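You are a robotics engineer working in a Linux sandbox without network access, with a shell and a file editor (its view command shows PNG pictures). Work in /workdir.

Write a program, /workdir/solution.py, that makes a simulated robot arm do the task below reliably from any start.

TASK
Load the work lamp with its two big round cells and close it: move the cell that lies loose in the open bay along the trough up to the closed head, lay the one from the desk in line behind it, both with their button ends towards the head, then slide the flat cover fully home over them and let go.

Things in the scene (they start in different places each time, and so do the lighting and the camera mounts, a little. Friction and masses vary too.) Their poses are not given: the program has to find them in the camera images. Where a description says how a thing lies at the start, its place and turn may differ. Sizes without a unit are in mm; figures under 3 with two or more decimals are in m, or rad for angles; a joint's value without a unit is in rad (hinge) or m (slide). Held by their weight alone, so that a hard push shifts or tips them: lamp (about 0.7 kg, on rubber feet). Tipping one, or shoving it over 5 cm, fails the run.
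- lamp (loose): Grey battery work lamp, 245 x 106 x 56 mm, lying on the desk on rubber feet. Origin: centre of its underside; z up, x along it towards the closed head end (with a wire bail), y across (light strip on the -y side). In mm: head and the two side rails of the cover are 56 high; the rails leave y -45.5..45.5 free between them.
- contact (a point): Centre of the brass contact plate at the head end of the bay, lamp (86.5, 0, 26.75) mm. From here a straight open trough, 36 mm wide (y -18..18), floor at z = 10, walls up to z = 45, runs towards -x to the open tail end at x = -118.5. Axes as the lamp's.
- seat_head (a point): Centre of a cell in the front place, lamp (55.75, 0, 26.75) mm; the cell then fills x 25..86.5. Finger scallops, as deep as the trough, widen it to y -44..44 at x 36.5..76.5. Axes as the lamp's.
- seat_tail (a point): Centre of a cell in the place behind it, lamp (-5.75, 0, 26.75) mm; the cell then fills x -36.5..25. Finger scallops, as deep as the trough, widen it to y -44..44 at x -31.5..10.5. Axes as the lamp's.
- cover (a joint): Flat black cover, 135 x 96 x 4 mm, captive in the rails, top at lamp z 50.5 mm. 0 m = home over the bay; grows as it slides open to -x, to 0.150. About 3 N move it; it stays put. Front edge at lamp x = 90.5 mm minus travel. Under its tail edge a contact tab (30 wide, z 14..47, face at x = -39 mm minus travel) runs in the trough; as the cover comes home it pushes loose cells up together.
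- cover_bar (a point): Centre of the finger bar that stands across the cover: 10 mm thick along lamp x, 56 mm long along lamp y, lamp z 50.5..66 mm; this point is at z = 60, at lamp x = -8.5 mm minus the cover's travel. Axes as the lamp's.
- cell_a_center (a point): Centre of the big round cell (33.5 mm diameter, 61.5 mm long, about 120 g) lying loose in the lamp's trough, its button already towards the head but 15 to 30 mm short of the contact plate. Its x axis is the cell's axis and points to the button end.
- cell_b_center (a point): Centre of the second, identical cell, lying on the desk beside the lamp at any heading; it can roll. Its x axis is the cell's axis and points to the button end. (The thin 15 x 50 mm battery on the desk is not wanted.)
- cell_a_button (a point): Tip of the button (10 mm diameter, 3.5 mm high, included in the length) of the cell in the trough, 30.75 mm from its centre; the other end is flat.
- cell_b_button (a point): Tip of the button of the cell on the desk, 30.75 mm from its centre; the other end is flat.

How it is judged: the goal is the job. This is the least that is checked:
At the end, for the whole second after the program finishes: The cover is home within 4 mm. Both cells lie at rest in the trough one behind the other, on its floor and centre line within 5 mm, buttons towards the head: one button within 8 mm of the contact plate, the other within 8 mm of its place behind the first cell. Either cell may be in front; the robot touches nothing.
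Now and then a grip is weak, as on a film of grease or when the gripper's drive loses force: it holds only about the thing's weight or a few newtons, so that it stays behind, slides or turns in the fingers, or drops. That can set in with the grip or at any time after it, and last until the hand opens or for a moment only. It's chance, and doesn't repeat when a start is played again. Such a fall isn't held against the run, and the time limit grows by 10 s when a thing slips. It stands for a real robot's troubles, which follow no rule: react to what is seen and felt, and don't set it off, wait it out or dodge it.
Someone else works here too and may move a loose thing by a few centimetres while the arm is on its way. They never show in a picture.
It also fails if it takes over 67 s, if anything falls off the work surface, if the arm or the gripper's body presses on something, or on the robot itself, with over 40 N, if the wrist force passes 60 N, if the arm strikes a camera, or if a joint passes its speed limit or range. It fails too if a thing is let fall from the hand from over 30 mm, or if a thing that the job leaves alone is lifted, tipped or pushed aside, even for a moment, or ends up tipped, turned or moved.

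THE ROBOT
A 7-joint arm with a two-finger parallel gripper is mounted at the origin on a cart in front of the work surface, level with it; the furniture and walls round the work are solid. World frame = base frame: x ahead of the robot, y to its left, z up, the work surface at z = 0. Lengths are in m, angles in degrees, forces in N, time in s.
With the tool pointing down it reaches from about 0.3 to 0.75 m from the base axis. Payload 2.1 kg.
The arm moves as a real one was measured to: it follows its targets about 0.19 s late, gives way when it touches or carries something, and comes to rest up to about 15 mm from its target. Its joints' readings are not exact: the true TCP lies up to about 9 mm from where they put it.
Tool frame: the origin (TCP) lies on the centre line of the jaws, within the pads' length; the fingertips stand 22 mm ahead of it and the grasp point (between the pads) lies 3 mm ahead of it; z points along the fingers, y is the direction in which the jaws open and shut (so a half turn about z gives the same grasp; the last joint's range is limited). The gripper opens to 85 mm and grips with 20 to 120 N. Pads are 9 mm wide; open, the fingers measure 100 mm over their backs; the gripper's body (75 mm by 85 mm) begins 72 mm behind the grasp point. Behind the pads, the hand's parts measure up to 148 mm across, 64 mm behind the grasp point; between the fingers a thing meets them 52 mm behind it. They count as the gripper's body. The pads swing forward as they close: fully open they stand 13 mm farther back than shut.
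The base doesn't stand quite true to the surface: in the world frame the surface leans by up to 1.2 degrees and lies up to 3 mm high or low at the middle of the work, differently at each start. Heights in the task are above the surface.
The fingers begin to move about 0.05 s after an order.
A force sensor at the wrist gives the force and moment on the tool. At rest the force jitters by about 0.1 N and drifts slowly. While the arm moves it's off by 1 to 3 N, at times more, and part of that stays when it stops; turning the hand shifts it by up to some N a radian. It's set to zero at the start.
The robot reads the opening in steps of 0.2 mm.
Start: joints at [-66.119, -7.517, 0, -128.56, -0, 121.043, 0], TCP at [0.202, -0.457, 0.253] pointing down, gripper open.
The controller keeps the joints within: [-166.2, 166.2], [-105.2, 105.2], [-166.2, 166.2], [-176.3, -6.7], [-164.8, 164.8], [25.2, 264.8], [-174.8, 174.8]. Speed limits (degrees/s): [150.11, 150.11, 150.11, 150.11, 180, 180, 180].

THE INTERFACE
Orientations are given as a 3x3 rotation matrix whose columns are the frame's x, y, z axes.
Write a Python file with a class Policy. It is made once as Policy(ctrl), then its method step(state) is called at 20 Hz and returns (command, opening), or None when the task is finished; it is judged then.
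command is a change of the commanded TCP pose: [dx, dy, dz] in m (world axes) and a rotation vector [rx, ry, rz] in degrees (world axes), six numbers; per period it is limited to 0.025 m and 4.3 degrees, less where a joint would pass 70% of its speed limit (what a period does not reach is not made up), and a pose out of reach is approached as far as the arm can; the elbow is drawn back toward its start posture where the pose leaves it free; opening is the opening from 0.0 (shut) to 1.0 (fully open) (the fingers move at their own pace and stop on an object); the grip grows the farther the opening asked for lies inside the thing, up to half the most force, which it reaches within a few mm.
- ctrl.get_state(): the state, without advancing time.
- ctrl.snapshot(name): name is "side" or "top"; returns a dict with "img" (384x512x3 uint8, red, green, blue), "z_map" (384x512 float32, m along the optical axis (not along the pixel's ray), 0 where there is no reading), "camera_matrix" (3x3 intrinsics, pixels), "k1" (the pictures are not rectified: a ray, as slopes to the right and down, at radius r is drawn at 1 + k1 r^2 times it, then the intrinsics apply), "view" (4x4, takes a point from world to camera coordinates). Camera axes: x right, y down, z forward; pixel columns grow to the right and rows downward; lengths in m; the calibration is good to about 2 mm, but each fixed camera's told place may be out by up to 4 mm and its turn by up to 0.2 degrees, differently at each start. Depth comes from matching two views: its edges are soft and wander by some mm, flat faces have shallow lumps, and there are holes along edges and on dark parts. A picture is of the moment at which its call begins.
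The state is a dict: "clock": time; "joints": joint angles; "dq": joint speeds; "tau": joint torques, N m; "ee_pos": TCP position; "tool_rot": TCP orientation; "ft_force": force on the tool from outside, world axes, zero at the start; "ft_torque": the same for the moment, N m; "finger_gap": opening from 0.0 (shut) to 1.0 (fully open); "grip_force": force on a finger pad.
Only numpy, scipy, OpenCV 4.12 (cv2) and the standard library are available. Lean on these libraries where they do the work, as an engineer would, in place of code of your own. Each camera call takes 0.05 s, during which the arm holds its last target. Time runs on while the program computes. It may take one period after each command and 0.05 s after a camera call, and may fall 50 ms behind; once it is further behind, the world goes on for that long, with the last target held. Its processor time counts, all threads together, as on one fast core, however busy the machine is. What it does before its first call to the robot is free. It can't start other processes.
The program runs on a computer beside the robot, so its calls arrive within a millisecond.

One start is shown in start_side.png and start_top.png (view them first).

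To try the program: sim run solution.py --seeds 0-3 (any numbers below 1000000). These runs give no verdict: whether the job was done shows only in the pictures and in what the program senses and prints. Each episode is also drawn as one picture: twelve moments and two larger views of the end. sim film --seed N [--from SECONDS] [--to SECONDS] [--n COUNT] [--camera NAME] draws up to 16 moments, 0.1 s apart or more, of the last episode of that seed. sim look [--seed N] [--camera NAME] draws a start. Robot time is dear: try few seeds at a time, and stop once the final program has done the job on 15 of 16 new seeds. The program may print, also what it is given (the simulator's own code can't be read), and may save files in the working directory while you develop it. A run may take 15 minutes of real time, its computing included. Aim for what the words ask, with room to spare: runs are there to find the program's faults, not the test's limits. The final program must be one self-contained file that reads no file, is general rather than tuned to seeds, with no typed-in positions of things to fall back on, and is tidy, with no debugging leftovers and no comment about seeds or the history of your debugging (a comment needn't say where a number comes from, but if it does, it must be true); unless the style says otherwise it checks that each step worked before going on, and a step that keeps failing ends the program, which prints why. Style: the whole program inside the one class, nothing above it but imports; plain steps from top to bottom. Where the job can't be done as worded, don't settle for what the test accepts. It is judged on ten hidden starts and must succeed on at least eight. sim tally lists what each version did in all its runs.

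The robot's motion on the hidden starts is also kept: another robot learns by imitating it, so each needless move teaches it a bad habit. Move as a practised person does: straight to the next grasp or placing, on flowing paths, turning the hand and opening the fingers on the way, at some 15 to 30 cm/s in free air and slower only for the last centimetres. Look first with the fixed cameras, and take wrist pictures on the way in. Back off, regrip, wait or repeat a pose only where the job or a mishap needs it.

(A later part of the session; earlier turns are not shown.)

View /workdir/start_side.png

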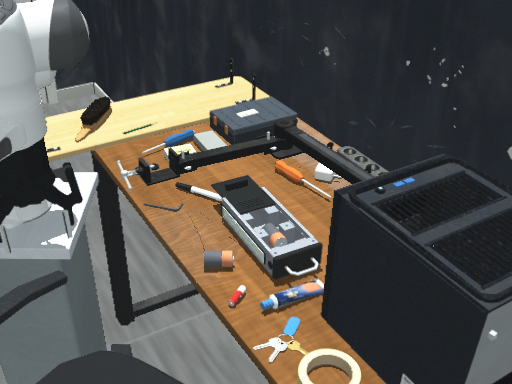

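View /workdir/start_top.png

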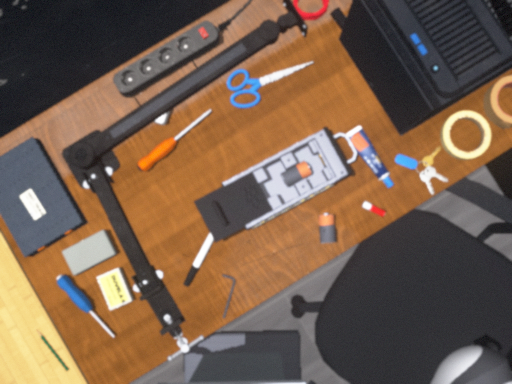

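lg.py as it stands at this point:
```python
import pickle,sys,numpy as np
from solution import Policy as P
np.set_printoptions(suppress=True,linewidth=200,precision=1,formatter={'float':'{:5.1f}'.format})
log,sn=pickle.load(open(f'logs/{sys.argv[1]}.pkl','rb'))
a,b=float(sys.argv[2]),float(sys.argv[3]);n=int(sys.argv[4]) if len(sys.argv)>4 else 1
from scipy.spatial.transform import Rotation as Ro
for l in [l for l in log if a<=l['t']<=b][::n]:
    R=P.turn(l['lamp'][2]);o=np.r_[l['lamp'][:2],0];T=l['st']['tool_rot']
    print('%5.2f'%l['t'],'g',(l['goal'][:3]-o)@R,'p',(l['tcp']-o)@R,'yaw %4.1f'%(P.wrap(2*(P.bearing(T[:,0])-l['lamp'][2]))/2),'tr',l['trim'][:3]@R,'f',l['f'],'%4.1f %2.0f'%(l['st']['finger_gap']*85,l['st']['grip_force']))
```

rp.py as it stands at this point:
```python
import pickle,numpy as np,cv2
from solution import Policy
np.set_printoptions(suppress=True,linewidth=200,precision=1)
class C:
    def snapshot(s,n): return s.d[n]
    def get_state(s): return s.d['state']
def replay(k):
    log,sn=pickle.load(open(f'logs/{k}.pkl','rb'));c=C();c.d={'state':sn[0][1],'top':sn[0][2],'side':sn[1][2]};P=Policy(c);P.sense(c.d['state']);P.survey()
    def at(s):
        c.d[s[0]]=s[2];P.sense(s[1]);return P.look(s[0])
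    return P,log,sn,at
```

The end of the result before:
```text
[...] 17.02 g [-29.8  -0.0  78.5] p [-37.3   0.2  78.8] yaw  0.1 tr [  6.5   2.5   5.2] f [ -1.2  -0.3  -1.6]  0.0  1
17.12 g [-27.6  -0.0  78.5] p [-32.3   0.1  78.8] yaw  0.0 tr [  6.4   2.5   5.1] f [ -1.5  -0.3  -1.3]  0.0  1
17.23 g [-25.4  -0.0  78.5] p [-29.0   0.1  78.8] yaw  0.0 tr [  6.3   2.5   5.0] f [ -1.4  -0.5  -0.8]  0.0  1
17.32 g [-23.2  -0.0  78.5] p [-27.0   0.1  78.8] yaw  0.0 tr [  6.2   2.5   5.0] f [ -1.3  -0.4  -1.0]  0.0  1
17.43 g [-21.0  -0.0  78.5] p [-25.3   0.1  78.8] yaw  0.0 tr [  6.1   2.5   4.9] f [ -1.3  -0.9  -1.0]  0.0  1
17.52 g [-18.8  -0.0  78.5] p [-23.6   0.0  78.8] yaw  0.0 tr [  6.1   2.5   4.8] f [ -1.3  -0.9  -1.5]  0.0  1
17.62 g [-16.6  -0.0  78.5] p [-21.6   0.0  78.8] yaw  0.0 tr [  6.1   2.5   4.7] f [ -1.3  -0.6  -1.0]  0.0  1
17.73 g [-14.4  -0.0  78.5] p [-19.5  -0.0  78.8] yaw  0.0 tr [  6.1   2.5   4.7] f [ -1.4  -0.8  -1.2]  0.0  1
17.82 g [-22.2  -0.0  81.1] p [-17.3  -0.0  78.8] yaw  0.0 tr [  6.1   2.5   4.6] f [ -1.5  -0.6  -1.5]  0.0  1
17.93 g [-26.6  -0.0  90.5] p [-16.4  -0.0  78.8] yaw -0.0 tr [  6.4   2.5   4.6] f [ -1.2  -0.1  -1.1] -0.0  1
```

```bash
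cd /workdir && cat exp.py; sed -n 725,745p solution.py
```

View /workdir/pics/film_46_8.png

```text
_B2=Policy
class Policy(_B2):
    def step(s,st):
        if getattr(s,'steer_sideways',1)==0 and s.tcp[2]>70 and s.clock-getattr(s,'tl',0)>.28:
            s.tl=st['clock']; s.ctrl.snapshot('side')
        return super().step(st)
        """Find a light and dark pattern (NaN: anything), drawn on the grid u, v of the plane that place() maps
        to the desk frame. Returns its shift along u and v, and the correlation."""
        step = u[1] - u[0]
        n = round(reach / step)
        grid = np.meshgrid(*(a[0] + step * np.arange(-n, len(a) + n) for a in (u, v)), indexing="ij")
        flat = np.sqrt(self.sample(view, view.img, place(*grid)).min(2))
        score = cv2.matchTemplate(flat, np.nan_to_num(pattern).astype(np.float32), cv2.TM_CCOEFF_NORMED,
                                  mask=np.isfinite(pattern).astype(np.float32))
        score = np.nan_to_num(score, posinf=0, neginf=0)
        return (np.array(np.unravel_index(score.argmax(), score.shape)) - n) * step, score.max()

    def level_desk(self, top):
        """Lay the desk frame on the work surface, and bring the view into it."""
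        p = top.points[::4, ::4].reshape(-1, 3)
        p = p[(abs(p[:, 2]) < 25) & (np.hypot(p[:, 0], p[:, 1]) < 800) & (abs(p[:, 1]) < 300)]
        a, b, c = least_squares(lambda k: p[:, :2] @ k[:2] + k[2] - p[:, 2], np.zeros(3), loss="cauchy", f_scale=3).x
        self.desk_rot = Rotation.from_rotvec([b, -a, 0]).as_matrix()
        self.desk_origin = np.array([0, 0, c])
        top.points = (top.points - self.desk_origin) @ self.desk_rot
        top.eye = (top.eye - self.desk_origin) @ self.desk_rot
        top.rot = top.rot @ self.desk_rot
```

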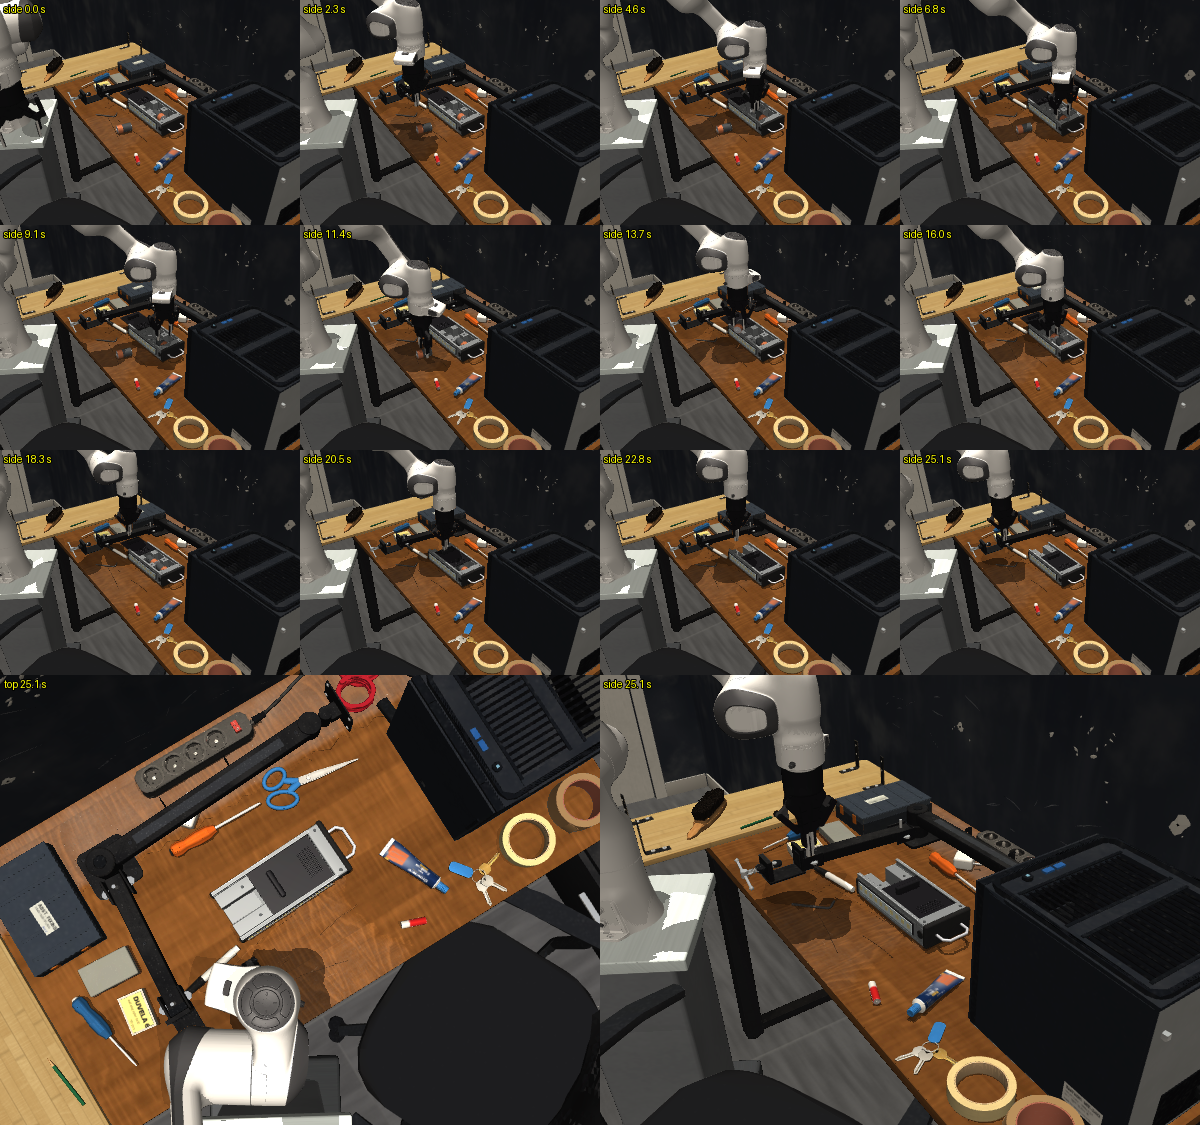

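```bash
cd /workdir && sim run dev.py --seeds 10-15 | grep -v fingers
```

```text
seed 10: ran (41.78 s, 0.38 s of it while the program computed)
  peaks (forces smoothed over 0.04 s; joint_speed as a share of its limit): {'wrist_N': 6.35, 'joint_speed': 0.35}
  printed:
      4.6 s  the first cell has caught
      8.6 s  it is not clear where the first cell has stopped; taking a look
     14.1 s  it is not clear where the first cell has stopped; taking a look
     16.2 s  the lamp is seen 4 mm from where it was
     19.5 s  it is not clear where the first cell has stopped; taking a look
     25.1 s  it is not clear where the first cell has stopped; taking a look
     27.3 s  the lamp is seen 3 mm from where it was
     33.2 s  second cell set down in the trough
     34.9 s  both cells lie in the trough
     38.5 s  cover pushed (-0.0 mm from where it should stop)
     40.4 s  the cover is seen -0.1 mm open
     40.4 s  both cells are in and the cover is home
    log 34 lamp [ 558.3 -120.3  -73.8] travel 144 A 54.0 cell [ 444. -214.   17.  -47.] hs [ 1.3  8.9 -7.8]
seed 11: ran (20.36 s, 0.46 s of it while the program computed)
  peaks (forces smoothed over 0.04 s; joint_speed as a share of its limit): {'wrist_N': 5.99, 'joint_speed': 0.41}
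  printed:
      5.1 s  first cell pushed up to the head
     11.7 s  second cell set down in the trough
     13.4 s  both cells lie in the trough
     17.0 s  cover pushed (+0.8 mm from where it should stop)
     18.9 s  the cover is seen 0.0 mm open
     18.9 s  both cells are in and the cover is home
    log 33 lamp [ 592.6 -117.1  -77. ] travel 139 A 55.2 cell [ 451. -170.   17.  -22.] hs [-7.4  4.9 -2.8]
seed 12: ran (20.29 s, 0.39 s of it while the program computed)
  peaks (forces smoothed over 0.04 s; joint_speed as a share of its limit): {'wrist_N': 5.07, 'joint_speed': 0.31}
  printed:
      5.1 s  first cell pushed up to the head
     11.5 s  second cell set down in the trough
     13.3 s  both cells lie in the trough
     17.0 s  cover pushed (+1.5 mm from where it should stop)
     18.8 s  the lamp is seen 4 mm from where it was
     18.8 s  the cover is seen -0.5 mm open
     18.8 s  both cells are in and the cover is home
    log 31 lamp [590.8 -89.6 -60. ] travel 146 A 55.0 cell [ 484. -216.   17.  -88.] hs [-0.8  8.7 -3. ]
seed 13: ran (25.85 s, 0.45 s of it while the program computed)
  peaks (forces smoothed over 0.04 s; joint_speed as a share of its limit): {'wrist_N': 6.92, 'joint_speed': 0.42}
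  printed:
      5.2 s  first cell pushed up to the head
      8.3 s  the grip has gone weak; putting the cell back for a new one
     17.1 s  second cell set down in the trough
     18.9 s  both cells lie in the trough
     22.4 s  cover pushed (+1.1 mm from where it should stop)
     24.4 s  the cover is seen -0.8 mm open
     24.4 s  both cells are in and the cover is home
    log 32 lamp [557.9 -68.8 -71.4] travel 138 A 54.8 cell [ 437. -181.   17.  151.] hs [ 0.4  5.6 -3.9]
seed 14: ran (20.26 s, 0.41 s of it while the program computed)
  peaks (forces smoothed over 0.04 s; joint_speed as a share of its limit): {'wrist_N': 4.3, 'joint_speed': 0.41}
  printed:
      5.3 s  first cell pushed up to the head
     11.6 s  second cell set down in the trough
     13.4 s  both cells lie in the trough
     17.0 s  cover pushed (+0.3 mm from where it should stop)
     18.8 s  the cover is seen -0.4 mm open
     18.8 s  both cells are in and the cover is home
    log 35 lamp [626.7 -86.1 -55.2] travel 146 A 55.0 cell [ 521. -176.   17.  -10.] hs [-3.9 10.4  0.8]
seed 15: ran (20.12 s, 0.33 s of it while the program computed)
  peaks (forces smoothed over 0.04 s; joint_speed as a share of its limit): {'wrist_N': 4.43, 'joint_speed': 0.31}
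  printed:
      5.2 s  first cell pushed up to the head
     11.5 s  second cell set down in the trough
     13.3 s  both cells lie in the trough
     16.9 s  cover pushed (+1.1 mm from where it should stop)
     18.7 s  the cover is seen 0.1 mm open
     18.7 s  both cells are in and the cover is home
    log 36 lamp [571.9 -96.8 -59.7] travel 140 A 54.0 cell [ 418. -147.   17.  -72.] hs [-2.7  6.2 -6.3]
seed 10 drawn, picture: /workdir/pics/film_52_10.png
seed 11 drawn, picture: /workdir/pics/film_52_11.png
seed 12 drawn, picture: /workdir/pics/film_52_12.png
seed 13 drawn, picture: /workdir/pics/film_52_13.png
seed 14 drawn, picture: /workdir/pics/film_52_14.png
seed 15 drawn, picture: /workdir/pics/film_52_15.png
6 run
```

```bash
cd /workdir && python lg.py 34 2.5 5.0 1; python lg.py 34 6.2 8.8 2;  python lg.py 34 12 14.2 2; python - <<'E'
from rp import *
P,log,sn,at=replay(34)
print(P.first_x,P.side_excess)
for s in sn:
    v=at(s)
    if s[0]=='top': print(s[0],round(s[1]['clock'],1),P.cells_in_trough(v),P.centres_in_trough(v,0), P.match_lamp(v,P.lamp))
    else: print(s[0],round(s[1]['clock'],1),P.centres_in_trough(v,20)-P.side_excess, P.find_fingers(v) if P.gap<1 else None)
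E
```

```bash
cd /workdir && python lg.py 32 7.2 14 2
```

```text
 2.56 g [-16.8 -18.0 116.1] p [  0.4 -60.9 133.4] yaw  1.2 tr [ -0.2   3.0   1.0] f [ -0.1  -0.3   1.0]  0.0  0
 2.61 g [-20.6 -11.3 111.2] p [ -4.0 -52.3 130.0] yaw  1.0 tr [  0.0   3.1   0.9] f [ -0.6   1.0  -0.0]  0.0  0
 2.66 g [-23.6  -6.0 106.5] p [ -7.8 -44.1 126.9] yaw  0.8 tr [  0.2   3.2   0.8] f [ -0.5   0.1  -1.3]  0.0  0
 2.76 g [-26.7  -0.6  98.3] p [-15.1 -27.5 120.7] yaw  0.6 tr [  0.4   3.3   0.6] f [ -0.3   0.3  -1.0]  0.0  0
 2.81 g [-27.0  -0.0  95.0] p [-19.7 -19.1 116.2] yaw  0.2 tr [  0.6   3.3   0.5] f [ -1.3   1.1  -0.4]  0.0  0
 2.86 g [-27.0   0.1  91.5] p [-24.3 -12.2 111.4] yaw  0.2 tr [  0.9   3.3   0.4] f [  0.2   0.5   0.7]  0.0  0
 2.91 g [-27.0   0.2  88.0] p [-28.0  -6.7 106.4] yaw  0.1 tr [  1.3   3.3   0.4] f [ -0.5   0.5   0.4]  0.0  0
 2.96 g [-27.0   0.2  84.5] p [-30.9  -2.8 101.2] yaw -0.0 tr [  1.8   3.4   0.6] f [ -0.5   0.8   0.7]  5.9  0
 3.01 g [-26.9   0.2  81.0] p [-32.7  -0.4  96.1] yaw -0.1 tr [  2.3   3.5   0.9] f [ -0.5   0.6  -0.2]  8.9  0
 3.06 g [-26.8   0.2  77.5] p [-33.3   0.9  91.4] yaw -0.1 tr [  2.7   3.6   1.4] f [ -0.1   0.2  -0.2]  9.1  0
 3.11 g [-26.7   0.2  74.0] p [-33.0   1.4  87.0] yaw -0.2 tr [  3.0   3.8   2.0] f [  0.3  -0.6  -0.3]  9.1  0
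 3.16 g [-26.6   0.1  70.5] p [-31.9   1.3  83.1] yaw -0.2 tr [  3.2   3.8   2.4] f [  0.5  -1.2  -0.2]  9.1  0
 3.21 g [-26.3   0.1  67.0] p [-30.5   1.1  79.6] yaw -0.3 tr [  3.3   3.9   2.8] f [  0.6  -0.8   0.1]  9.1  0
 3.26 g [-25.7   0.1  63.6] p [-29.0   0.9  76.4] yaw -0.4 tr [  3.3   3.8   3.0] f [  0.1  -0.7   0.4]  9.1  0
 3.31 g [-24.5   0.1  60.3] p [-27.7   0.7  73.5] yaw -0.5 tr [  3.3   3.7   3.2] f [  0.3  -0.7  -0.1]  9.1  0
 3.36 g [-22.6   0.0  57.3] p [-26.8   0.7  70.7] yaw -0.6 tr [  3.3   3.6   3.2] f [  0.7  -0.6  -0.4]  9.1  0
 3.41 g [-20.0   0.0  55.0] p [-26.0   0.7  67.9] yaw -0.6 tr [  3.3   3.4   3.1] f [  0.3  -0.6   0.6]  9.1  0
 3.46 g [-16.8   0.0  53.6] p [-25.4   0.8  65.2] yaw -0.6 tr [  3.3   3.3   3.0] f [  0.4  -0.3   0.0]  9.1  0
 3.51 g [-13.4   0.0  53.0] p [-24.7   1.0  62.5] yaw -0.6 tr [  3.3   3.1   2.8] f [  0.4  -1.0   0.0]  9.1  0
 3.56 g [-12.0  -0.0  53.0] p [-23.6   1.2  60.1] yaw -0.7 tr [  3.4   3.0   2.6] f [  0.2  -0.3  -0.8]  9.1  0
 3.61 g [-10.3   0.1  53.0] p [-22.1   1.3  58.0] yaw -0.8 tr [  3.5   2.9   2.3] f [ -0.3  -0.1  -0.1]  9.1  0
 3.66 g [ -8.5   0.1  53.0] p [-19.9   1.4  56.5] yaw -1.0 tr [  3.6   2.8   2.1] f [  0.1   0.2   0.3]  9.1  0
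 3.71 g [ -6.8   0.2  53.0] p [-17.3   1.4  55.4] yaw -1.2 tr [  3.7   2.7   1.9] f [ -0.0   0.1   0.9]  9.1  0
 3.76 g [ -5.0   0.3  53.0] p [-14.6   1.3  54.8] yaw -1.3 tr [  3.8   2.6   1.6] f [  0.6   0.7   1.2]  9.1  0
 3.81 g [ -3.3   0.4  53.0] p [-12.0   1.1  54.5] yaw -1.3 tr [  3.8   2.4   1.4] f [  0.4   0.2   0.6]  9.1  0
 3.86 g [ -1.5   0.5  53.0] p [ -9.4   1.1  54.4] yaw -1.2 tr [  3.8   2.3   1.2] f [  0.7  -0.3   0.4]  9.1  0
 3.91 g [  0.2   0.5  53.0] p [ -7.0   1.0  54.4] yaw -1.1 tr [  3.7   2.1   1.0] f [  0.2  -0.0   0.3]  9.1  0
 3.96 g [  2.0   0.6  53.0] p [ -4.9   1.0  54.4] yaw -1.0 tr [  3.5   2.0   0.7] f [ -0.2   0.3   0.5]  9.1  0
 4.01 g [  3.7   0.7  53.0] p [ -3.0   1.1  54.4] yaw -0.8 tr [  3.4   1.9   0.6] f [ -0.5   0.1   0.5]  9.1  0
 4.06 g [  5.4   0.8  53.0] p [ -1.1   1.1  54.4] yaw -0.6 tr [  3.2   1.8   0.4] f [ -0.3  -0.0   0.1]  9.1  0
 4.11 g [  7.2   0.9  53.0] p [  0.6   1.1  54.3] yaw -0.5 tr [  3.1   1.7   0.2] f [ -0.7   0.5   0.2]  9.1  0
 4.16 g [  8.9   0.9  53.0] p [  2.4   1.1  54.3] yaw -0.3 tr [  2.9   1.7   0.1] f [ -0.6   0.0   1.0]  9.1  0
 4.21 g [ 10.0   1.0  53.0] p [  4.1   1.1  54.2] yaw -0.1 tr [  2.7   1.6  -0.1] f [ -0.8  -0.2   0.8]  9.1  0
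 4.26 g [ 11.0   1.0  53.0] p [  6.0   1.1  54.2] yaw  0.0 tr [  2.5   1.6  -0.2] f [ -0.8  -0.3   1.2]  9.1  0
 4.31 g [ 12.0   1.0  53.0] p [  7.8   1.0  54.1] yaw  0.2 tr [  2.3   1.7  -0.3] f [ -0.8  -0.3   1.0]  9.1  0
 4.36 g [ 13.0   1.0  53.0] p [  9.6   0.9  53.9] yaw  0.3 tr [  2.0   1.7  -0.4] f [ -0.1  -0.4   0.5]  9.1  0
 4.41 g [ 14.0   1.0  53.0] p [ 11.2   0.7  53.6] yaw  0.4 tr [  1.7   1.8  -0.4] f [ -0.1  -0.3   1.0]  9.1  0
 4.46 g [ 15.0   1.1  53.0] p [ 12.6   0.5  53.4] yaw  0.5 tr [  1.4   1.9  -0.4] f [  0.5  -0.5   0.8]  9.1  0
 4.51 g [ 16.0   1.1  53.0] p [ 13.9   0.4  53.1] yaw  0.6 tr [  1.0   2.0  -0.3] f [  0.0  -0.7   0.9]  9.1  0
 4.61 g [  7.8   1.2  55.1] p [ 12.0   1.5  51.0] yaw  0.7 tr [  1.0   2.0  -0.3] f [ -1.7  -1.5   2.4]  9.1  2
 4.66 g [  6.2   1.2  59.2] p [ 12.0   1.6  51.0] yaw  0.8 tr [  1.2   2.1  -0.3] f [ -2.0  -1.9   2.7]  9.1  1
 4.71 g [  4.8   1.2  65.1] p [ 11.9   1.6  50.9] yaw  0.8 tr [  1.5   2.2  -0.2] f [ -1.6  -2.0   2.8]  9.1  1
 4.76 g [  3.8   1.2  72.5] p [ 11.4   1.8  50.9] yaw  0.7 tr [  1.7   2.1   0.0] f [ -0.3  -0.8  -0.0]  9.1  0
 4.81 g [  3.2   1.2  81.5] p [ 10.8   2.5  51.5] yaw  0.6 tr [  1.7   1.8   0.6] f [  0.3  -0.4  -0.5]  9.1  0
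 4.86 g [  3.0   1.2  90.1] p [ 10.2   3.4  53.5] yaw  0.6 tr [  1.4   1.4   1.2] f [  0.2   0.3  -0.8]  9.1  0
 4.91 g [  3.0   1.2  92.0] p [  9.4   4.0  57.2] yaw  0.5 tr [  1.0   1.0   1.9] f [ -0.1  -0.1  -1.2]  9.1  0
 4.96 g [  3.0   1.2 101.0] p [  8.6   4.1  63.0] yaw  0.4 tr [  0.6   0.8   2.4] f [  0.2   0.6  -1.4]  9.1  0
 6.21 g [ 53.3  -0.0  56.8] p [ 53.3  -0.3  68.0] yaw  0.1 tr [  1.6   4.4   5.2] f [ -0.5  -0.6  -0.9] 49.9  0
 6.31 g [ 53.3  -0.0  49.8] p [ 54.3   0.5  64.5] yaw  0.1 tr [  1.0   4.1   4.6] f [ -0.2  -0.3  -0.9] 49.9  0
 6.41 g [ 53.3  -0.0  42.8] p [ 55.0   1.2  60.4] yaw  0.0 tr [  0.4   3.8   3.6] f [ -0.5  -0.4  -0.2] 49.9  0
 6.51 g [ 53.3  -0.0  40.2] p [ 55.5   1.9  54.6] yaw  0.0 tr [ -0.1   3.2   2.8] f [ -0.3  -0.0  -0.2] 49.9  0
 6.61 g [ 53.2  -0.0  39.8] p [ 55.6   2.3  47.6] yaw  0.0 tr [ -0.7   2.6   2.3] f [ -0.6  -0.6  -0.4] 49.9  0
 6.71 g [ 53.2  -0.0  39.8] p [ 55.3   2.3  42.1] yaw  0.0 tr [ -1.2   2.0   2.3] f [ -0.1  -0.0  -0.6] 49.9  0
 6.81 g [ 53.2  -0.0  39.8] p [ 55.1   2.4  39.7] yaw  0.0 tr [ -1.7   1.4   2.4] f [ -0.5  -0.3  -0.6] 49.9  0
 6.91 g [ 53.2  -0.0  39.8] p [ 55.2   2.9  39.6] yaw  0.0 tr [ -2.3   0.6   2.3] f [ -0.5  -0.4  -0.3] 49.9  0
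 7.01 g [ 53.2  -0.0  39.8] p [ 55.2   3.4  39.7] yaw  0.0 tr [ -2.8  -0.5   2.1] f [ -0.6  -0.2  -0.6] 49.9  0
 7.11 g [ 53.2  -0.0  39.8] p [ 55.3   3.7  39.7] yaw  0.0 tr [ -3.4  -1.5   2.1] f [ -0.5  -0.3  -0.7] 49.9  0
 7.21 g [ 53.2  -0.0  39.8] p [ 55.3   3.7  39.5] yaw  0.0 tr [ -3.9  -2.5   2.3] f [ -0.2  -0.2  -0.6] 49.9  0
 7.31 g [ 53.2  -0.0  39.8] p [ 55.1   3.2  38.8] yaw  0.0 tr [ -4.4  -3.2   2.7] f [ -0.3  -0.1  -0.3] 49.9  0
 7.41 g [ 53.2  -0.0  39.8] p [ 54.8   2.6  38.0] yaw  0.0 tr [ -4.7  -3.8   3.3] f [ -0.6  -0.4  -0.2] 49.9  0
 7.51 g [ 53.2  -0.0  39.8] p [ 54.6   2.1  37.3] yaw  0.0 tr [ -5.0  -4.3   4.2] f [ -0.6  -0.3  -0.1] 49.9  0
 7.61 g [ 53.2  -0.0  39.8] p [ 54.4   1.9  36.9] yaw  0.0 tr [ -5.3  -4.8   5.0] f [ -0.6  -0.5  -0.5] 36.6  0
 7.71 g [ 53.2  -0.0  39.8] p [ 54.6   1.6  38.0] yaw  0.1 tr [ -5.8  -5.2   5.3] f [ -0.3  -0.0  -1.3] 29.7 60
 7.81 g [ 54.2   0.0  39.7] p [ 54.0   1.0  37.6] yaw  0.0 tr [ -5.9  -5.4   5.8] f [  0.2   0.9  -1.7] 29.7 60
 7.91 g [ 56.2   0.1  39.5] p [ 53.8   0.8  37.4] yaw  0.0 tr [ -5.9  -5.5   6.6] f [  0.4   0.5  -1.2] 29.7 61
 8.01 g [ 58.2   0.1  39.3] p [ 53.9   0.7  37.4] yaw  0.0 tr [ -5.9  -5.6   7.2] f [  0.1   0.6  -1.0] 29.7 61
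 8.11 g [ 60.2   0.2  39.1] p [ 54.5   0.3  37.4] yaw -0.0 tr [ -5.6  -5.6   7.7] f [ -1.7   0.7  -0.7] 29.7 61
 8.21 g [ 62.2   0.2  38.9] p [ 54.5   0.2  37.4] yaw -0.0 tr [ -4.4  -5.5   8.2] f [ -1.6   0.8  -0.9] 29.7 61
 8.31 g [ 64.2   0.2  38.7] p [ 54.6   0.2  37.4] yaw -0.0 tr [ -2.7  -5.6   8.6] f [ -2.2   1.3  -0.5] 29.7 61
 8.41 g [ 54.7   0.1  37.4] p [ 54.7   0.1  37.4] yaw -0.0 tr [ -0.5  -5.6   9.0] f [ -3.3   1.5  -0.7] 29.7 61
 8.51 g [ 54.7   0.1  37.4] p [ 55.1  -0.2  37.4] yaw  0.0 tr [  2.2  -5.5   9.3] f [  0.2   1.3  -0.8] 35.6  0
 8.61 g [ 54.7   0.1  41.9] p [ 57.7  -1.2  38.7] yaw -0.1 tr [  2.7  -5.0   8.9] f [  0.2   0.2   0.3] 49.4  0
 8.71 g [ 54.7   0.1  52.4] p [ 60.1  -1.7  40.7] yaw -0.2 tr [  0.6  -4.4   7.7] f [  0.1   0.4  -1.0] 49.9  0
12.01 g [ 53.0   0.1  77.8] p [ 49.8  -0.7  83.0] yaw -1.5 tr [  4.3  -0.4  -1.3] f [ -0.0   0.5  -1.5] 49.9  0
12.11 g [ 53.1   0.1  70.8] p [ 51.8  -0.3  73.3] yaw -1.4 tr [  5.3   0.2   2.4] f [ -0.5  -0.0  -0.9] 49.9  0
12.21 g [ 53.1   0.1  63.8] p [ 52.3   0.0  68.6] yaw -1.3 tr [  5.8   0.4   4.7] f [ -0.1  -0.2  -0.5] 49.9  0
12.31 g [ 53.0   0.0  56.8] p [ 52.6   0.6  66.8] yaw -1.1 tr [  5.9   0.1   5.0] f [ -0.3  -0.6  -0.3] 49.9  0
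12.41 g [ 53.0   0.0  49.8] p [ 52.8   0.7  64.9] yaw -0.9 tr [  5.8  -0.2   4.1] f [ -0.5  -0.4   0.5] 49.9  0
12.51 g [ 53.0   0.0  42.8] p [ 53.0   0.8  61.3] yaw -0.8 tr [  5.9  -0.4   2.9] f [ -0.3  -1.1   0.4] 49.9  0
12.61 g [ 53.0   0.0  40.2] p [ 53.5   1.0  55.1] yaw -0.6 tr [  5.7  -0.7   2.1] f [ -0.9  -0.7   0.0] 49.9  0
12.71 g [ 53.0  -0.0  39.8] p [ 53.9   0.9  47.4] yaw -0.5 tr [  5.5  -0.9   1.7] f [ -0.4  -0.1  -0.3] 49.9  0
12.81 g [ 53.0  -0.0  39.8] p [ 54.0   0.4  41.3] yaw -0.4 tr [  5.2  -0.9   2.1] f [ -0.5   0.1  -0.6] 49.9  0
12.91 g [ 53.0  -0.0  39.8] p [ 54.1   0.2  38.7] yaw -0.3 tr [  4.9  -0.9   2.6] f [ -0.4  -0.1  -0.3] 44.0  0
13.01 g [ 53.0  -0.0  39.8] p [ 54.6   0.6  38.9] yaw -0.2 tr [  4.4  -1.1   2.5] f [ -3.3  -2.2   6.5] 30.0 55
13.11 g [ 53.0  -0.0  39.8] p [ 54.5   0.9  39.3] yaw -0.2 tr [  3.9  -1.5   2.3] f [ -1.4  -0.3  -1.1] 29.7 60
13.21 g [ 55.0   0.0  39.7] p [ 54.5   0.9  39.3] yaw -0.1 tr [  3.5  -1.7   2.5] f [  0.0   0.1  -1.8] 29.7 60
13.31 g [ 57.0   0.1  39.7] p [ 54.6   0.8  39.3] yaw -0.1 tr [  3.1  -1.8   2.7] f [ -0.2   0.3  -1.7] 29.7 60
13.41 g [ 59.0   0.1  39.6] p [ 54.6   0.8  39.3] yaw -0.1 tr [  3.1  -1.9   2.8] f [ -0.5   0.4  -1.6] 29.7 60
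13.51 g [ 61.0   0.2  39.6] p [ 54.6   0.8  39.3] yaw -0.1 tr [  3.8  -2.0   2.9] f [ -0.7   0.4  -1.7] 29.7 60
13.61 g [ 63.0   0.2  39.6] p [ 54.6   0.8  39.3] yaw -0.0 tr [  5.2  -2.2   3.0] f [ -0.8   0.4  -1.6] 29.7 60
13.71 g [ 65.0   0.3  39.5] p [ 54.7   0.8  39.3] yaw  0.0 tr [  7.1  -2.4   3.0] f [ -1.5   0.7  -1.5] 29.7 61
13.81 g [ 67.0   0.3  39.5] p [ 54.8   0.7  39.3] yaw  0.1 tr [  9.5  -2.6   3.1] f [ -2.7   0.7  -1.7] 29.7 61
13.91 g [ 69.0   0.3  39.4] p [ 55.5   0.7  39.3] yaw  0.1 tr [ 12.2  -2.8   3.1] f [ -3.0   0.9  -1.5] 29.7 61
14.01 g [ 56.6   0.6  39.3] p [ 58.2   0.5  39.4] yaw  0.1 tr [ 14.4  -2.9   3.2] f [ -3.2   0.3  -2.2] 29.7 61
14.11 g [ 56.6   0.6  40.8] p [ 62.9  -0.4  39.6] yaw  0.1 tr [ 15.1  -2.8   3.1] f [  1.5   0.3  -0.1] 43.0  0
25.5 2.0
top 0.0 [np.float64(25.5)] [25.5] [0. 0.]
side 0.4 [25.5] None
top 0.4 [np.float64(25.5)] [25.5] [0. 0.]
top 0.8 [np.float64(25.5)] [25.5] [0. 0.]
top 1.2 [np.float64(25.5)] [25.5] [0. 0.]
top 1.6 [np.float64(26.0)] [26.] [0. 0.]
top 2.0 [np.float64(26.0)] [26.] [0. 0.]
side 2.4 [25.5] [ 1.7  6.1 -6.5]
top 2.5 [] [25.5] [-1.  -0.3]
side 2.7 [25.5] [ 0.6  5.4 -5.3]
side 4.6 [49.] None
top 10.7 [np.float64(49.0)] [49.] [0. 0.]
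top 16.2 [np.float64(54.0)] [54.] [ 0.2 -4.1]
top 21.6 [np.float64(54.5)] [54.5] [ 0.4 -5.1]
top 27.3 [np.float64(60.5)] [60.5] [ 1.7 -5.8]
side 27.6 [59.5] None
side 27.9 [59.5] None
side 28.2 [59.5] None
top 29.7 [np.float64(60.5)] [60.5] [ 1.7 -5.8]
top 30.1 [np.float64(60.5)] [60.5] [ 1.7 -5.8]
top 30.5 [np.float64(60.5)] [60.5] [ 1.7 -5.8]
top 30.9 [np.float64(60.5)] [60.5] [ 1.7 -5.8]
top 34.9 [np.float64(-7.5), np.float64(60.5)] [60.5] [ 1.7 -5.8]
top 40.4 [] [] [ 1.4 -4.8]
```

```text
 7.20 g [ 66.1 -149.6  49.8] p [ 66.0 -150.6  68.5] yaw 45.1 tr [  1.1   0.4  -0.2] f [ -0.4   0.3   0.6] 62.0  0
 7.30 g [ 66.0 -149.6  42.8] p [ 66.7 -149.5  61.6] yaw 45.4 tr [  0.6   0.3  -0.9] f [ -0.6   0.5   0.4] 62.0  0
 7.40 g [ 66.0 -149.6  35.8] p [ 67.0 -148.9  53.3] yaw 45.4 tr [  0.2   0.1  -1.0] f [ -0.1   0.5   0.8] 62.0  0
 7.50 g [ 66.0 -149.5  28.8] p [ 66.9 -148.6  44.4] yaw 45.4 tr [  0.0  -0.1  -0.6] f [ -0.3   0.5   0.6] 62.0  0
 7.60 g [ 66.0 -149.5  26.2] p [ 66.5 -148.7  35.8] yaw 45.4 tr [  0.0  -0.3   0.1] f [ -0.0   0.0   0.4] 62.0  0
 7.70 g [ 66.0 -149.5  25.8] p [ 66.1 -149.1  28.5] yaw 45.4 tr [  0.1  -0.3   0.8] f [ -0.3   0.8  -0.8] 62.0  0
 7.80 g [ 66.0 -149.5  25.8] p [ 65.8 -149.9  24.3] yaw 45.3 tr [  0.2  -0.1   1.5] f [ -0.6   0.7  -0.4] 56.1  0
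 7.90 g [ 66.0 -149.5  25.8] p [ 66.1 -150.2  23.7] yaw 45.3 tr [  0.1   0.2   1.8] f [ -0.5   0.5   0.0] 41.3  0
 8.00 g [ 66.0 -149.5  25.8] p [ 66.8 -149.4  24.6] yaw 45.3 tr [ -0.2   0.0   1.7] f [ -0.1   0.5  -0.0] 30.0 61
 8.10 g [ 66.0 -149.5  25.8] p [ 67.1 -148.9  24.9] yaw 45.3 tr [ -0.7  -0.4   1.7] f [ -0.5   0.1  -1.2] 30.0 61
 8.25 g [ 66.0 -149.5  36.2] p [ 66.9 -148.7  24.9] yaw 45.4 tr [ -0.9  -0.6   2.1] f [ -0.5   0.3  -1.4] 32.0 18
 8.35 g [ 66.0 -149.5  24.1] p [ 66.9 -148.6  25.1] yaw 45.4 tr [ -1.1  -0.9   2.6] f [ -0.2  -0.1  -0.5] 32.5 12
 8.45 g [ 66.0 -149.5  22.5] p [ 67.5 -148.0  26.5] yaw 45.4 tr [ -1.7  -1.4   4.2] f [  0.4   0.6   0.9] 32.5 12
 8.55 g [ 66.0 -149.5  20.9] p [ 67.3 -148.3  25.8] yaw 45.4 tr [ -2.1  -1.8   5.0] f [  0.0   0.3  -0.0] 32.5 12
 8.65 g [ 66.0 -149.5  19.3] p [ 67.0 -148.6  25.1] yaw 45.3 tr [ -2.2  -2.0   4.3] f [  0.3   0.4   0.3] 32.5 12
 8.75 g [ 66.0 -149.5  17.7] p [ 66.7 -148.6  24.5] yaw 45.1 tr [ -2.4  -2.2   3.0] f [  0.6   0.0   0.6] 32.5 12
 8.85 g [ 66.0 -149.5  16.1] p [ 66.8 -148.2  23.6] yaw 45.0 tr [ -2.6  -2.6   1.9] f [  0.1  -0.2   2.5] 32.5 12
 8.95 g [ 66.0 -149.5  14.5] p [ 67.0 -147.9  22.7] yaw 44.9 tr [ -2.9  -3.1   0.5] f [ -0.1  -0.5   2.4] 32.5 12
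 9.05 g [ 66.0 -149.5  12.9] p [ 67.2 -147.6  21.2] yaw 44.8 tr [ -3.3  -3.7  -0.7] f [  0.1   0.6   2.6] 32.5 12
 9.15 g [ 68.0 -146.8  20.9] p [ 68.0 -146.8  20.9] yaw 44.7 tr [ -3.9  -4.6  -2.4] f [  0.3  -0.2   6.3] 32.9  9
 9.25 g [ 68.0 -146.8  20.9] p [ 68.1 -146.5  20.3] yaw 44.6 tr [ -4.5  -5.5  -4.6] f [ -2.0   3.4   5.1] 38.1  3
 9.35 g [ 68.0 -146.8  20.9] p [ 67.6 -145.9  20.2] yaw 44.6 tr [ -4.5  -6.3  -5.8] f [ -0.4   1.5   4.1] 38.8  1
 9.45 g [ 68.0 -146.8  20.9] p [ 67.5 -145.9  20.2] yaw 44.6 tr [ -4.3  -6.5  -5.6] f [  0.0   1.5   4.9] 38.8  2
 9.55 g [ 68.0 -146.8  20.9] p [ 67.5 -145.9  20.2] yaw 44.6 tr [ -4.1  -6.6  -5.1] f [  0.2   1.4   4.7] 38.8  2
 9.65 g [ 68.0 -146.8  20.9] p [ 67.5 -145.9  20.2] yaw 44.6 tr [ -3.9  -6.8  -4.9] f [  0.4   1.3   4.8] 38.8  2
 9.75 g [ 68.0 -146.8  22.4] p [ 67.5 -145.9  20.2] yaw 44.7 tr [ -3.8  -7.1  -4.8] f [  0.3   1.4   5.0] 38.8  2
 9.85 g [ 67.9 -146.7  29.9] p [ 67.2 -146.4  19.9] yaw 44.6 tr [ -3.5  -7.2  -4.5] f [  0.1   0.6   1.5] 45.0  0
 9.95 g [ 67.9 -146.5  43.4] p [ 66.7 -147.5  19.3] yaw 44.6 tr [ -2.9  -6.6  -3.3] f [ -0.0   0.5   1.3] 47.0  0
10.05 g [ 67.7 -146.3  62.9] p [ 66.8 -148.2  20.8] yaw 44.6 tr [ -2.7  -6.3  -1.1] f [ -0.0   0.0   0.0] 47.0  0
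10.15 g [ 67.6 -146.2  82.3] p [ 66.4 -149.6  28.9] yaw 44.5 tr [ -2.4  -5.7   1.0] f [  0.6   0.9  -1.0] 47.0  0
10.25 g [ 67.5 -146.0  95.6] p [ 65.9 -150.3  46.8] yaw 44.5 tr [ -2.1  -5.2   2.3] f [ -0.2   1.4   0.3] 47.0  0
10.35 g [ 67.5 -145.9 102.9] p [ 65.9 -150.1  70.4] yaw 44.5 tr [ -1.9  -4.6   2.8] f [  1.0  -0.6   2.6] 47.0  0
10.45 g [ 67.5 -145.9 104.8] p [ 65.8 -149.7  91.7] yaw 44.6 tr [ -1.6  -4.0   2.4] f [  0.4   0.0   2.7] 47.0  0
10.60 g [ 67.5 -145.9 105.0] p [ 65.6 -149.3 109.0] yaw 44.7 tr [ -1.0  -2.9   0.4] f [  0.7   0.0   2.3] 47.0  0
10.70 g [ 67.5 -145.9 105.0] p [ 65.4 -149.2 110.5] yaw 44.7 tr [ -0.3  -1.7  -1.0] f [  0.2   0.5   1.3] 47.0  0
10.85 g [ 67.6 -147.1  94.9] p [ 64.4 -150.1 108.8] yaw 44.7 tr [  0.8  -0.2  -1.5] f [  0.2   0.7   1.0] 47.0  0
10.95 g [ 67.8 -148.7  81.9] p [ 63.7 -150.8 106.6] yaw 44.6 tr [  1.9   1.2  -1.9] f [  0.1   0.4   2.5] 60.2  0
11.10 g [ 68.0 -150.0  70.8] p [ 63.4 -151.4  94.8] yaw 44.1 tr [  2.9   2.2  -2.3] f [ -0.1   0.2   2.1] 62.0  0
11.20 g [ 68.0 -150.4  63.8] p [ 64.2 -151.6  81.7] yaw 43.1 tr [  3.6   2.7  -2.3] f [  0.3   0.9  -1.0] 62.0  0
11.30 g [ 68.0 -150.4  56.8] p [ 64.9 -152.0  70.2] yaw 42.5 tr [  4.3   3.2  -1.5] f [ -0.5   0.4  -0.1] 62.0  0
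11.40 g [ 68.0 -150.4  49.8] p [ 66.4 -151.4  61.5] yaw 42.2 tr [  4.6   3.3  -0.3] f [  0.5   0.1  -0.5] 62.0  0
11.50 g [ 68.0 -150.3  42.8] p [ 68.1 -149.9  54.7] yaw 42.0 tr [  4.3   2.8   0.6] f [ -0.2  -0.2  -1.1] 62.0  0
11.60 g [ 68.0 -150.2  35.8] p [ 69.5 -148.7  48.8] yaw 41.9 tr [  3.7   2.1   1.1] f [  0.2  -0.0  -0.6] 62.0  0
11.70 g [ 68.0 -150.0  28.8] p [ 70.0 -148.2  42.9] yaw 41.8 tr [  3.2   1.5   1.3] f [  0.7  -0.4  -0.7] 62.0  0
11.80 g [ 68.0 -150.0  26.2] p [ 70.1 -148.0  36.9] yaw 41.8 tr [  2.7   1.0   1.3] f [ -0.0  -0.2  -0.4] 62.0  0
11.90 g [ 68.0 -150.0  25.8] p [ 70.0 -147.9  31.0] yaw 41.8 tr [  2.3   0.5   1.2] f [  0.4   0.2  -1.0] 62.0  0
12.00 g [ 68.0 -150.0  25.8] p [ 69.5 -148.2  26.8] yaw 41.9 tr [  1.9   0.0   1.2] f [  0.4   0.1  -1.4] 62.0  0
12.10 g [ 68.0 -150.0  25.8] p [ 69.3 -148.2  25.4] yaw 41.9 tr [  1.6  -0.4   1.3] f [  0.4   0.1  -1.1] 56.1  0
12.20 g [ 68.0 -150.0  25.8] p [ 69.5 -147.8  25.5] yaw 41.9 tr [  1.1  -1.1   1.2] f [  0.2   0.1  -0.6] 41.3  0
12.30 g [ 68.0 -150.0  25.8] p [ 70.0 -147.1  26.3] yaw 41.9 tr [  0.5  -2.0   0.9] f [  0.6   0.2  -0.0] 30.0 61
12.40 g [ 68.0 -150.0  25.8] p [ 70.0 -147.0  26.1] yaw 41.9 tr [ -0.1  -2.8   0.7] f [  0.0  -0.2  -1.3] 30.0 61
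12.55 g [ 68.0 -150.0  36.2] p [ 70.1 -147.1  26.1] yaw 41.9 tr [ -0.8  -3.8   0.7] f [ -0.1  -0.3  -0.2] 30.0 61
12.65 g [ 68.0 -150.0  49.7] p [ 70.0 -147.1  26.2] yaw 41.9 tr [ -1.4  -4.6   0.9] f [  0.3   0.2  -1.7] 30.0 61
12.75 g [ 68.0 -150.0  68.3] p [ 69.8 -147.5  28.7] yaw 41.9 tr [ -1.7  -5.1   2.4] f [ -0.5  -0.1  -3.0] 30.0 61
12.90 g [ 68.0 -150.0  87.1] p [ 68.6 -148.9  45.8] yaw 41.9 tr [ -1.8  -5.2   3.9] f [ -0.1   0.1  -3.1] 30.0 61
13.00 g [ 67.8 -149.6  93.4] p [ 68.6 -148.9  65.4] yaw 41.9 tr [ -1.9  -5.4   4.6] f [  0.6   0.8  -1.3] 30.0 61
13.10 g [ 66.3 -146.8  98.4] p [ 68.4 -149.1  83.2] yaw 41.9 tr [ -2.0  -5.6   4.2] f [  1.6  -0.3  -0.3] 30.0 61
13.20 g [ 63.8 -142.0 102.3] p [ 67.4 -149.6  95.4] yaw 42.0 tr [ -1.8  -5.6   2.7] f [  0.8  -0.7  -0.4] 30.0 61
13.35 g [ 58.1 -131.3 106.7] p [ 63.9 -148.3 103.2] yaw 45.0 tr [ -0.9  -4.9   1.7] f [  0.1  -0.4  -0.9] 30.0 61
13.45 g [ 54.3 -124.0 108.4] p [ 60.7 -145.9 103.8] yaw 48.3 tr [ -0.1  -4.0   1.8] f [  1.3  -0.9  -2.6] 30.0 61
13.55 g [ 50.4 -116.6 109.7] p [ 55.8 -141.2 104.5] yaw 54.3 tr [  0.5  -3.2   2.2] f [  1.1  -0.8  -2.2] 30.0 61
13.70 g [ 44.7 -105.6 110.9] p [ 49.6 -129.5 108.2] yaw 61.4 tr [  0.9  -2.5   2.3] f [  0.3   0.2  -0.7] 30.0 61
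13.80 g [ 40.8 -98.3 111.4] p [ 46.8 -121.0 110.3] yaw 70.8 tr [  1.3  -1.7   2.2] f [  1.2  -0.2  -1.1] 30.0 61
13.90 g [ 36.9 -91.0 111.8] p [ 43.9 -113.1 111.3] yaw 76.9 tr [  1.6  -1.0   2.0] f [  0.9   0.3  -1.0] 30.0 61
14.00 g [ 33.1 -83.6 112.0] p [ 40.2 -104.7 111.7] yaw 84.3 tr [  1.8  -0.5   2.0] f [  0.9   0.5  -0.7] 30.0 61
```

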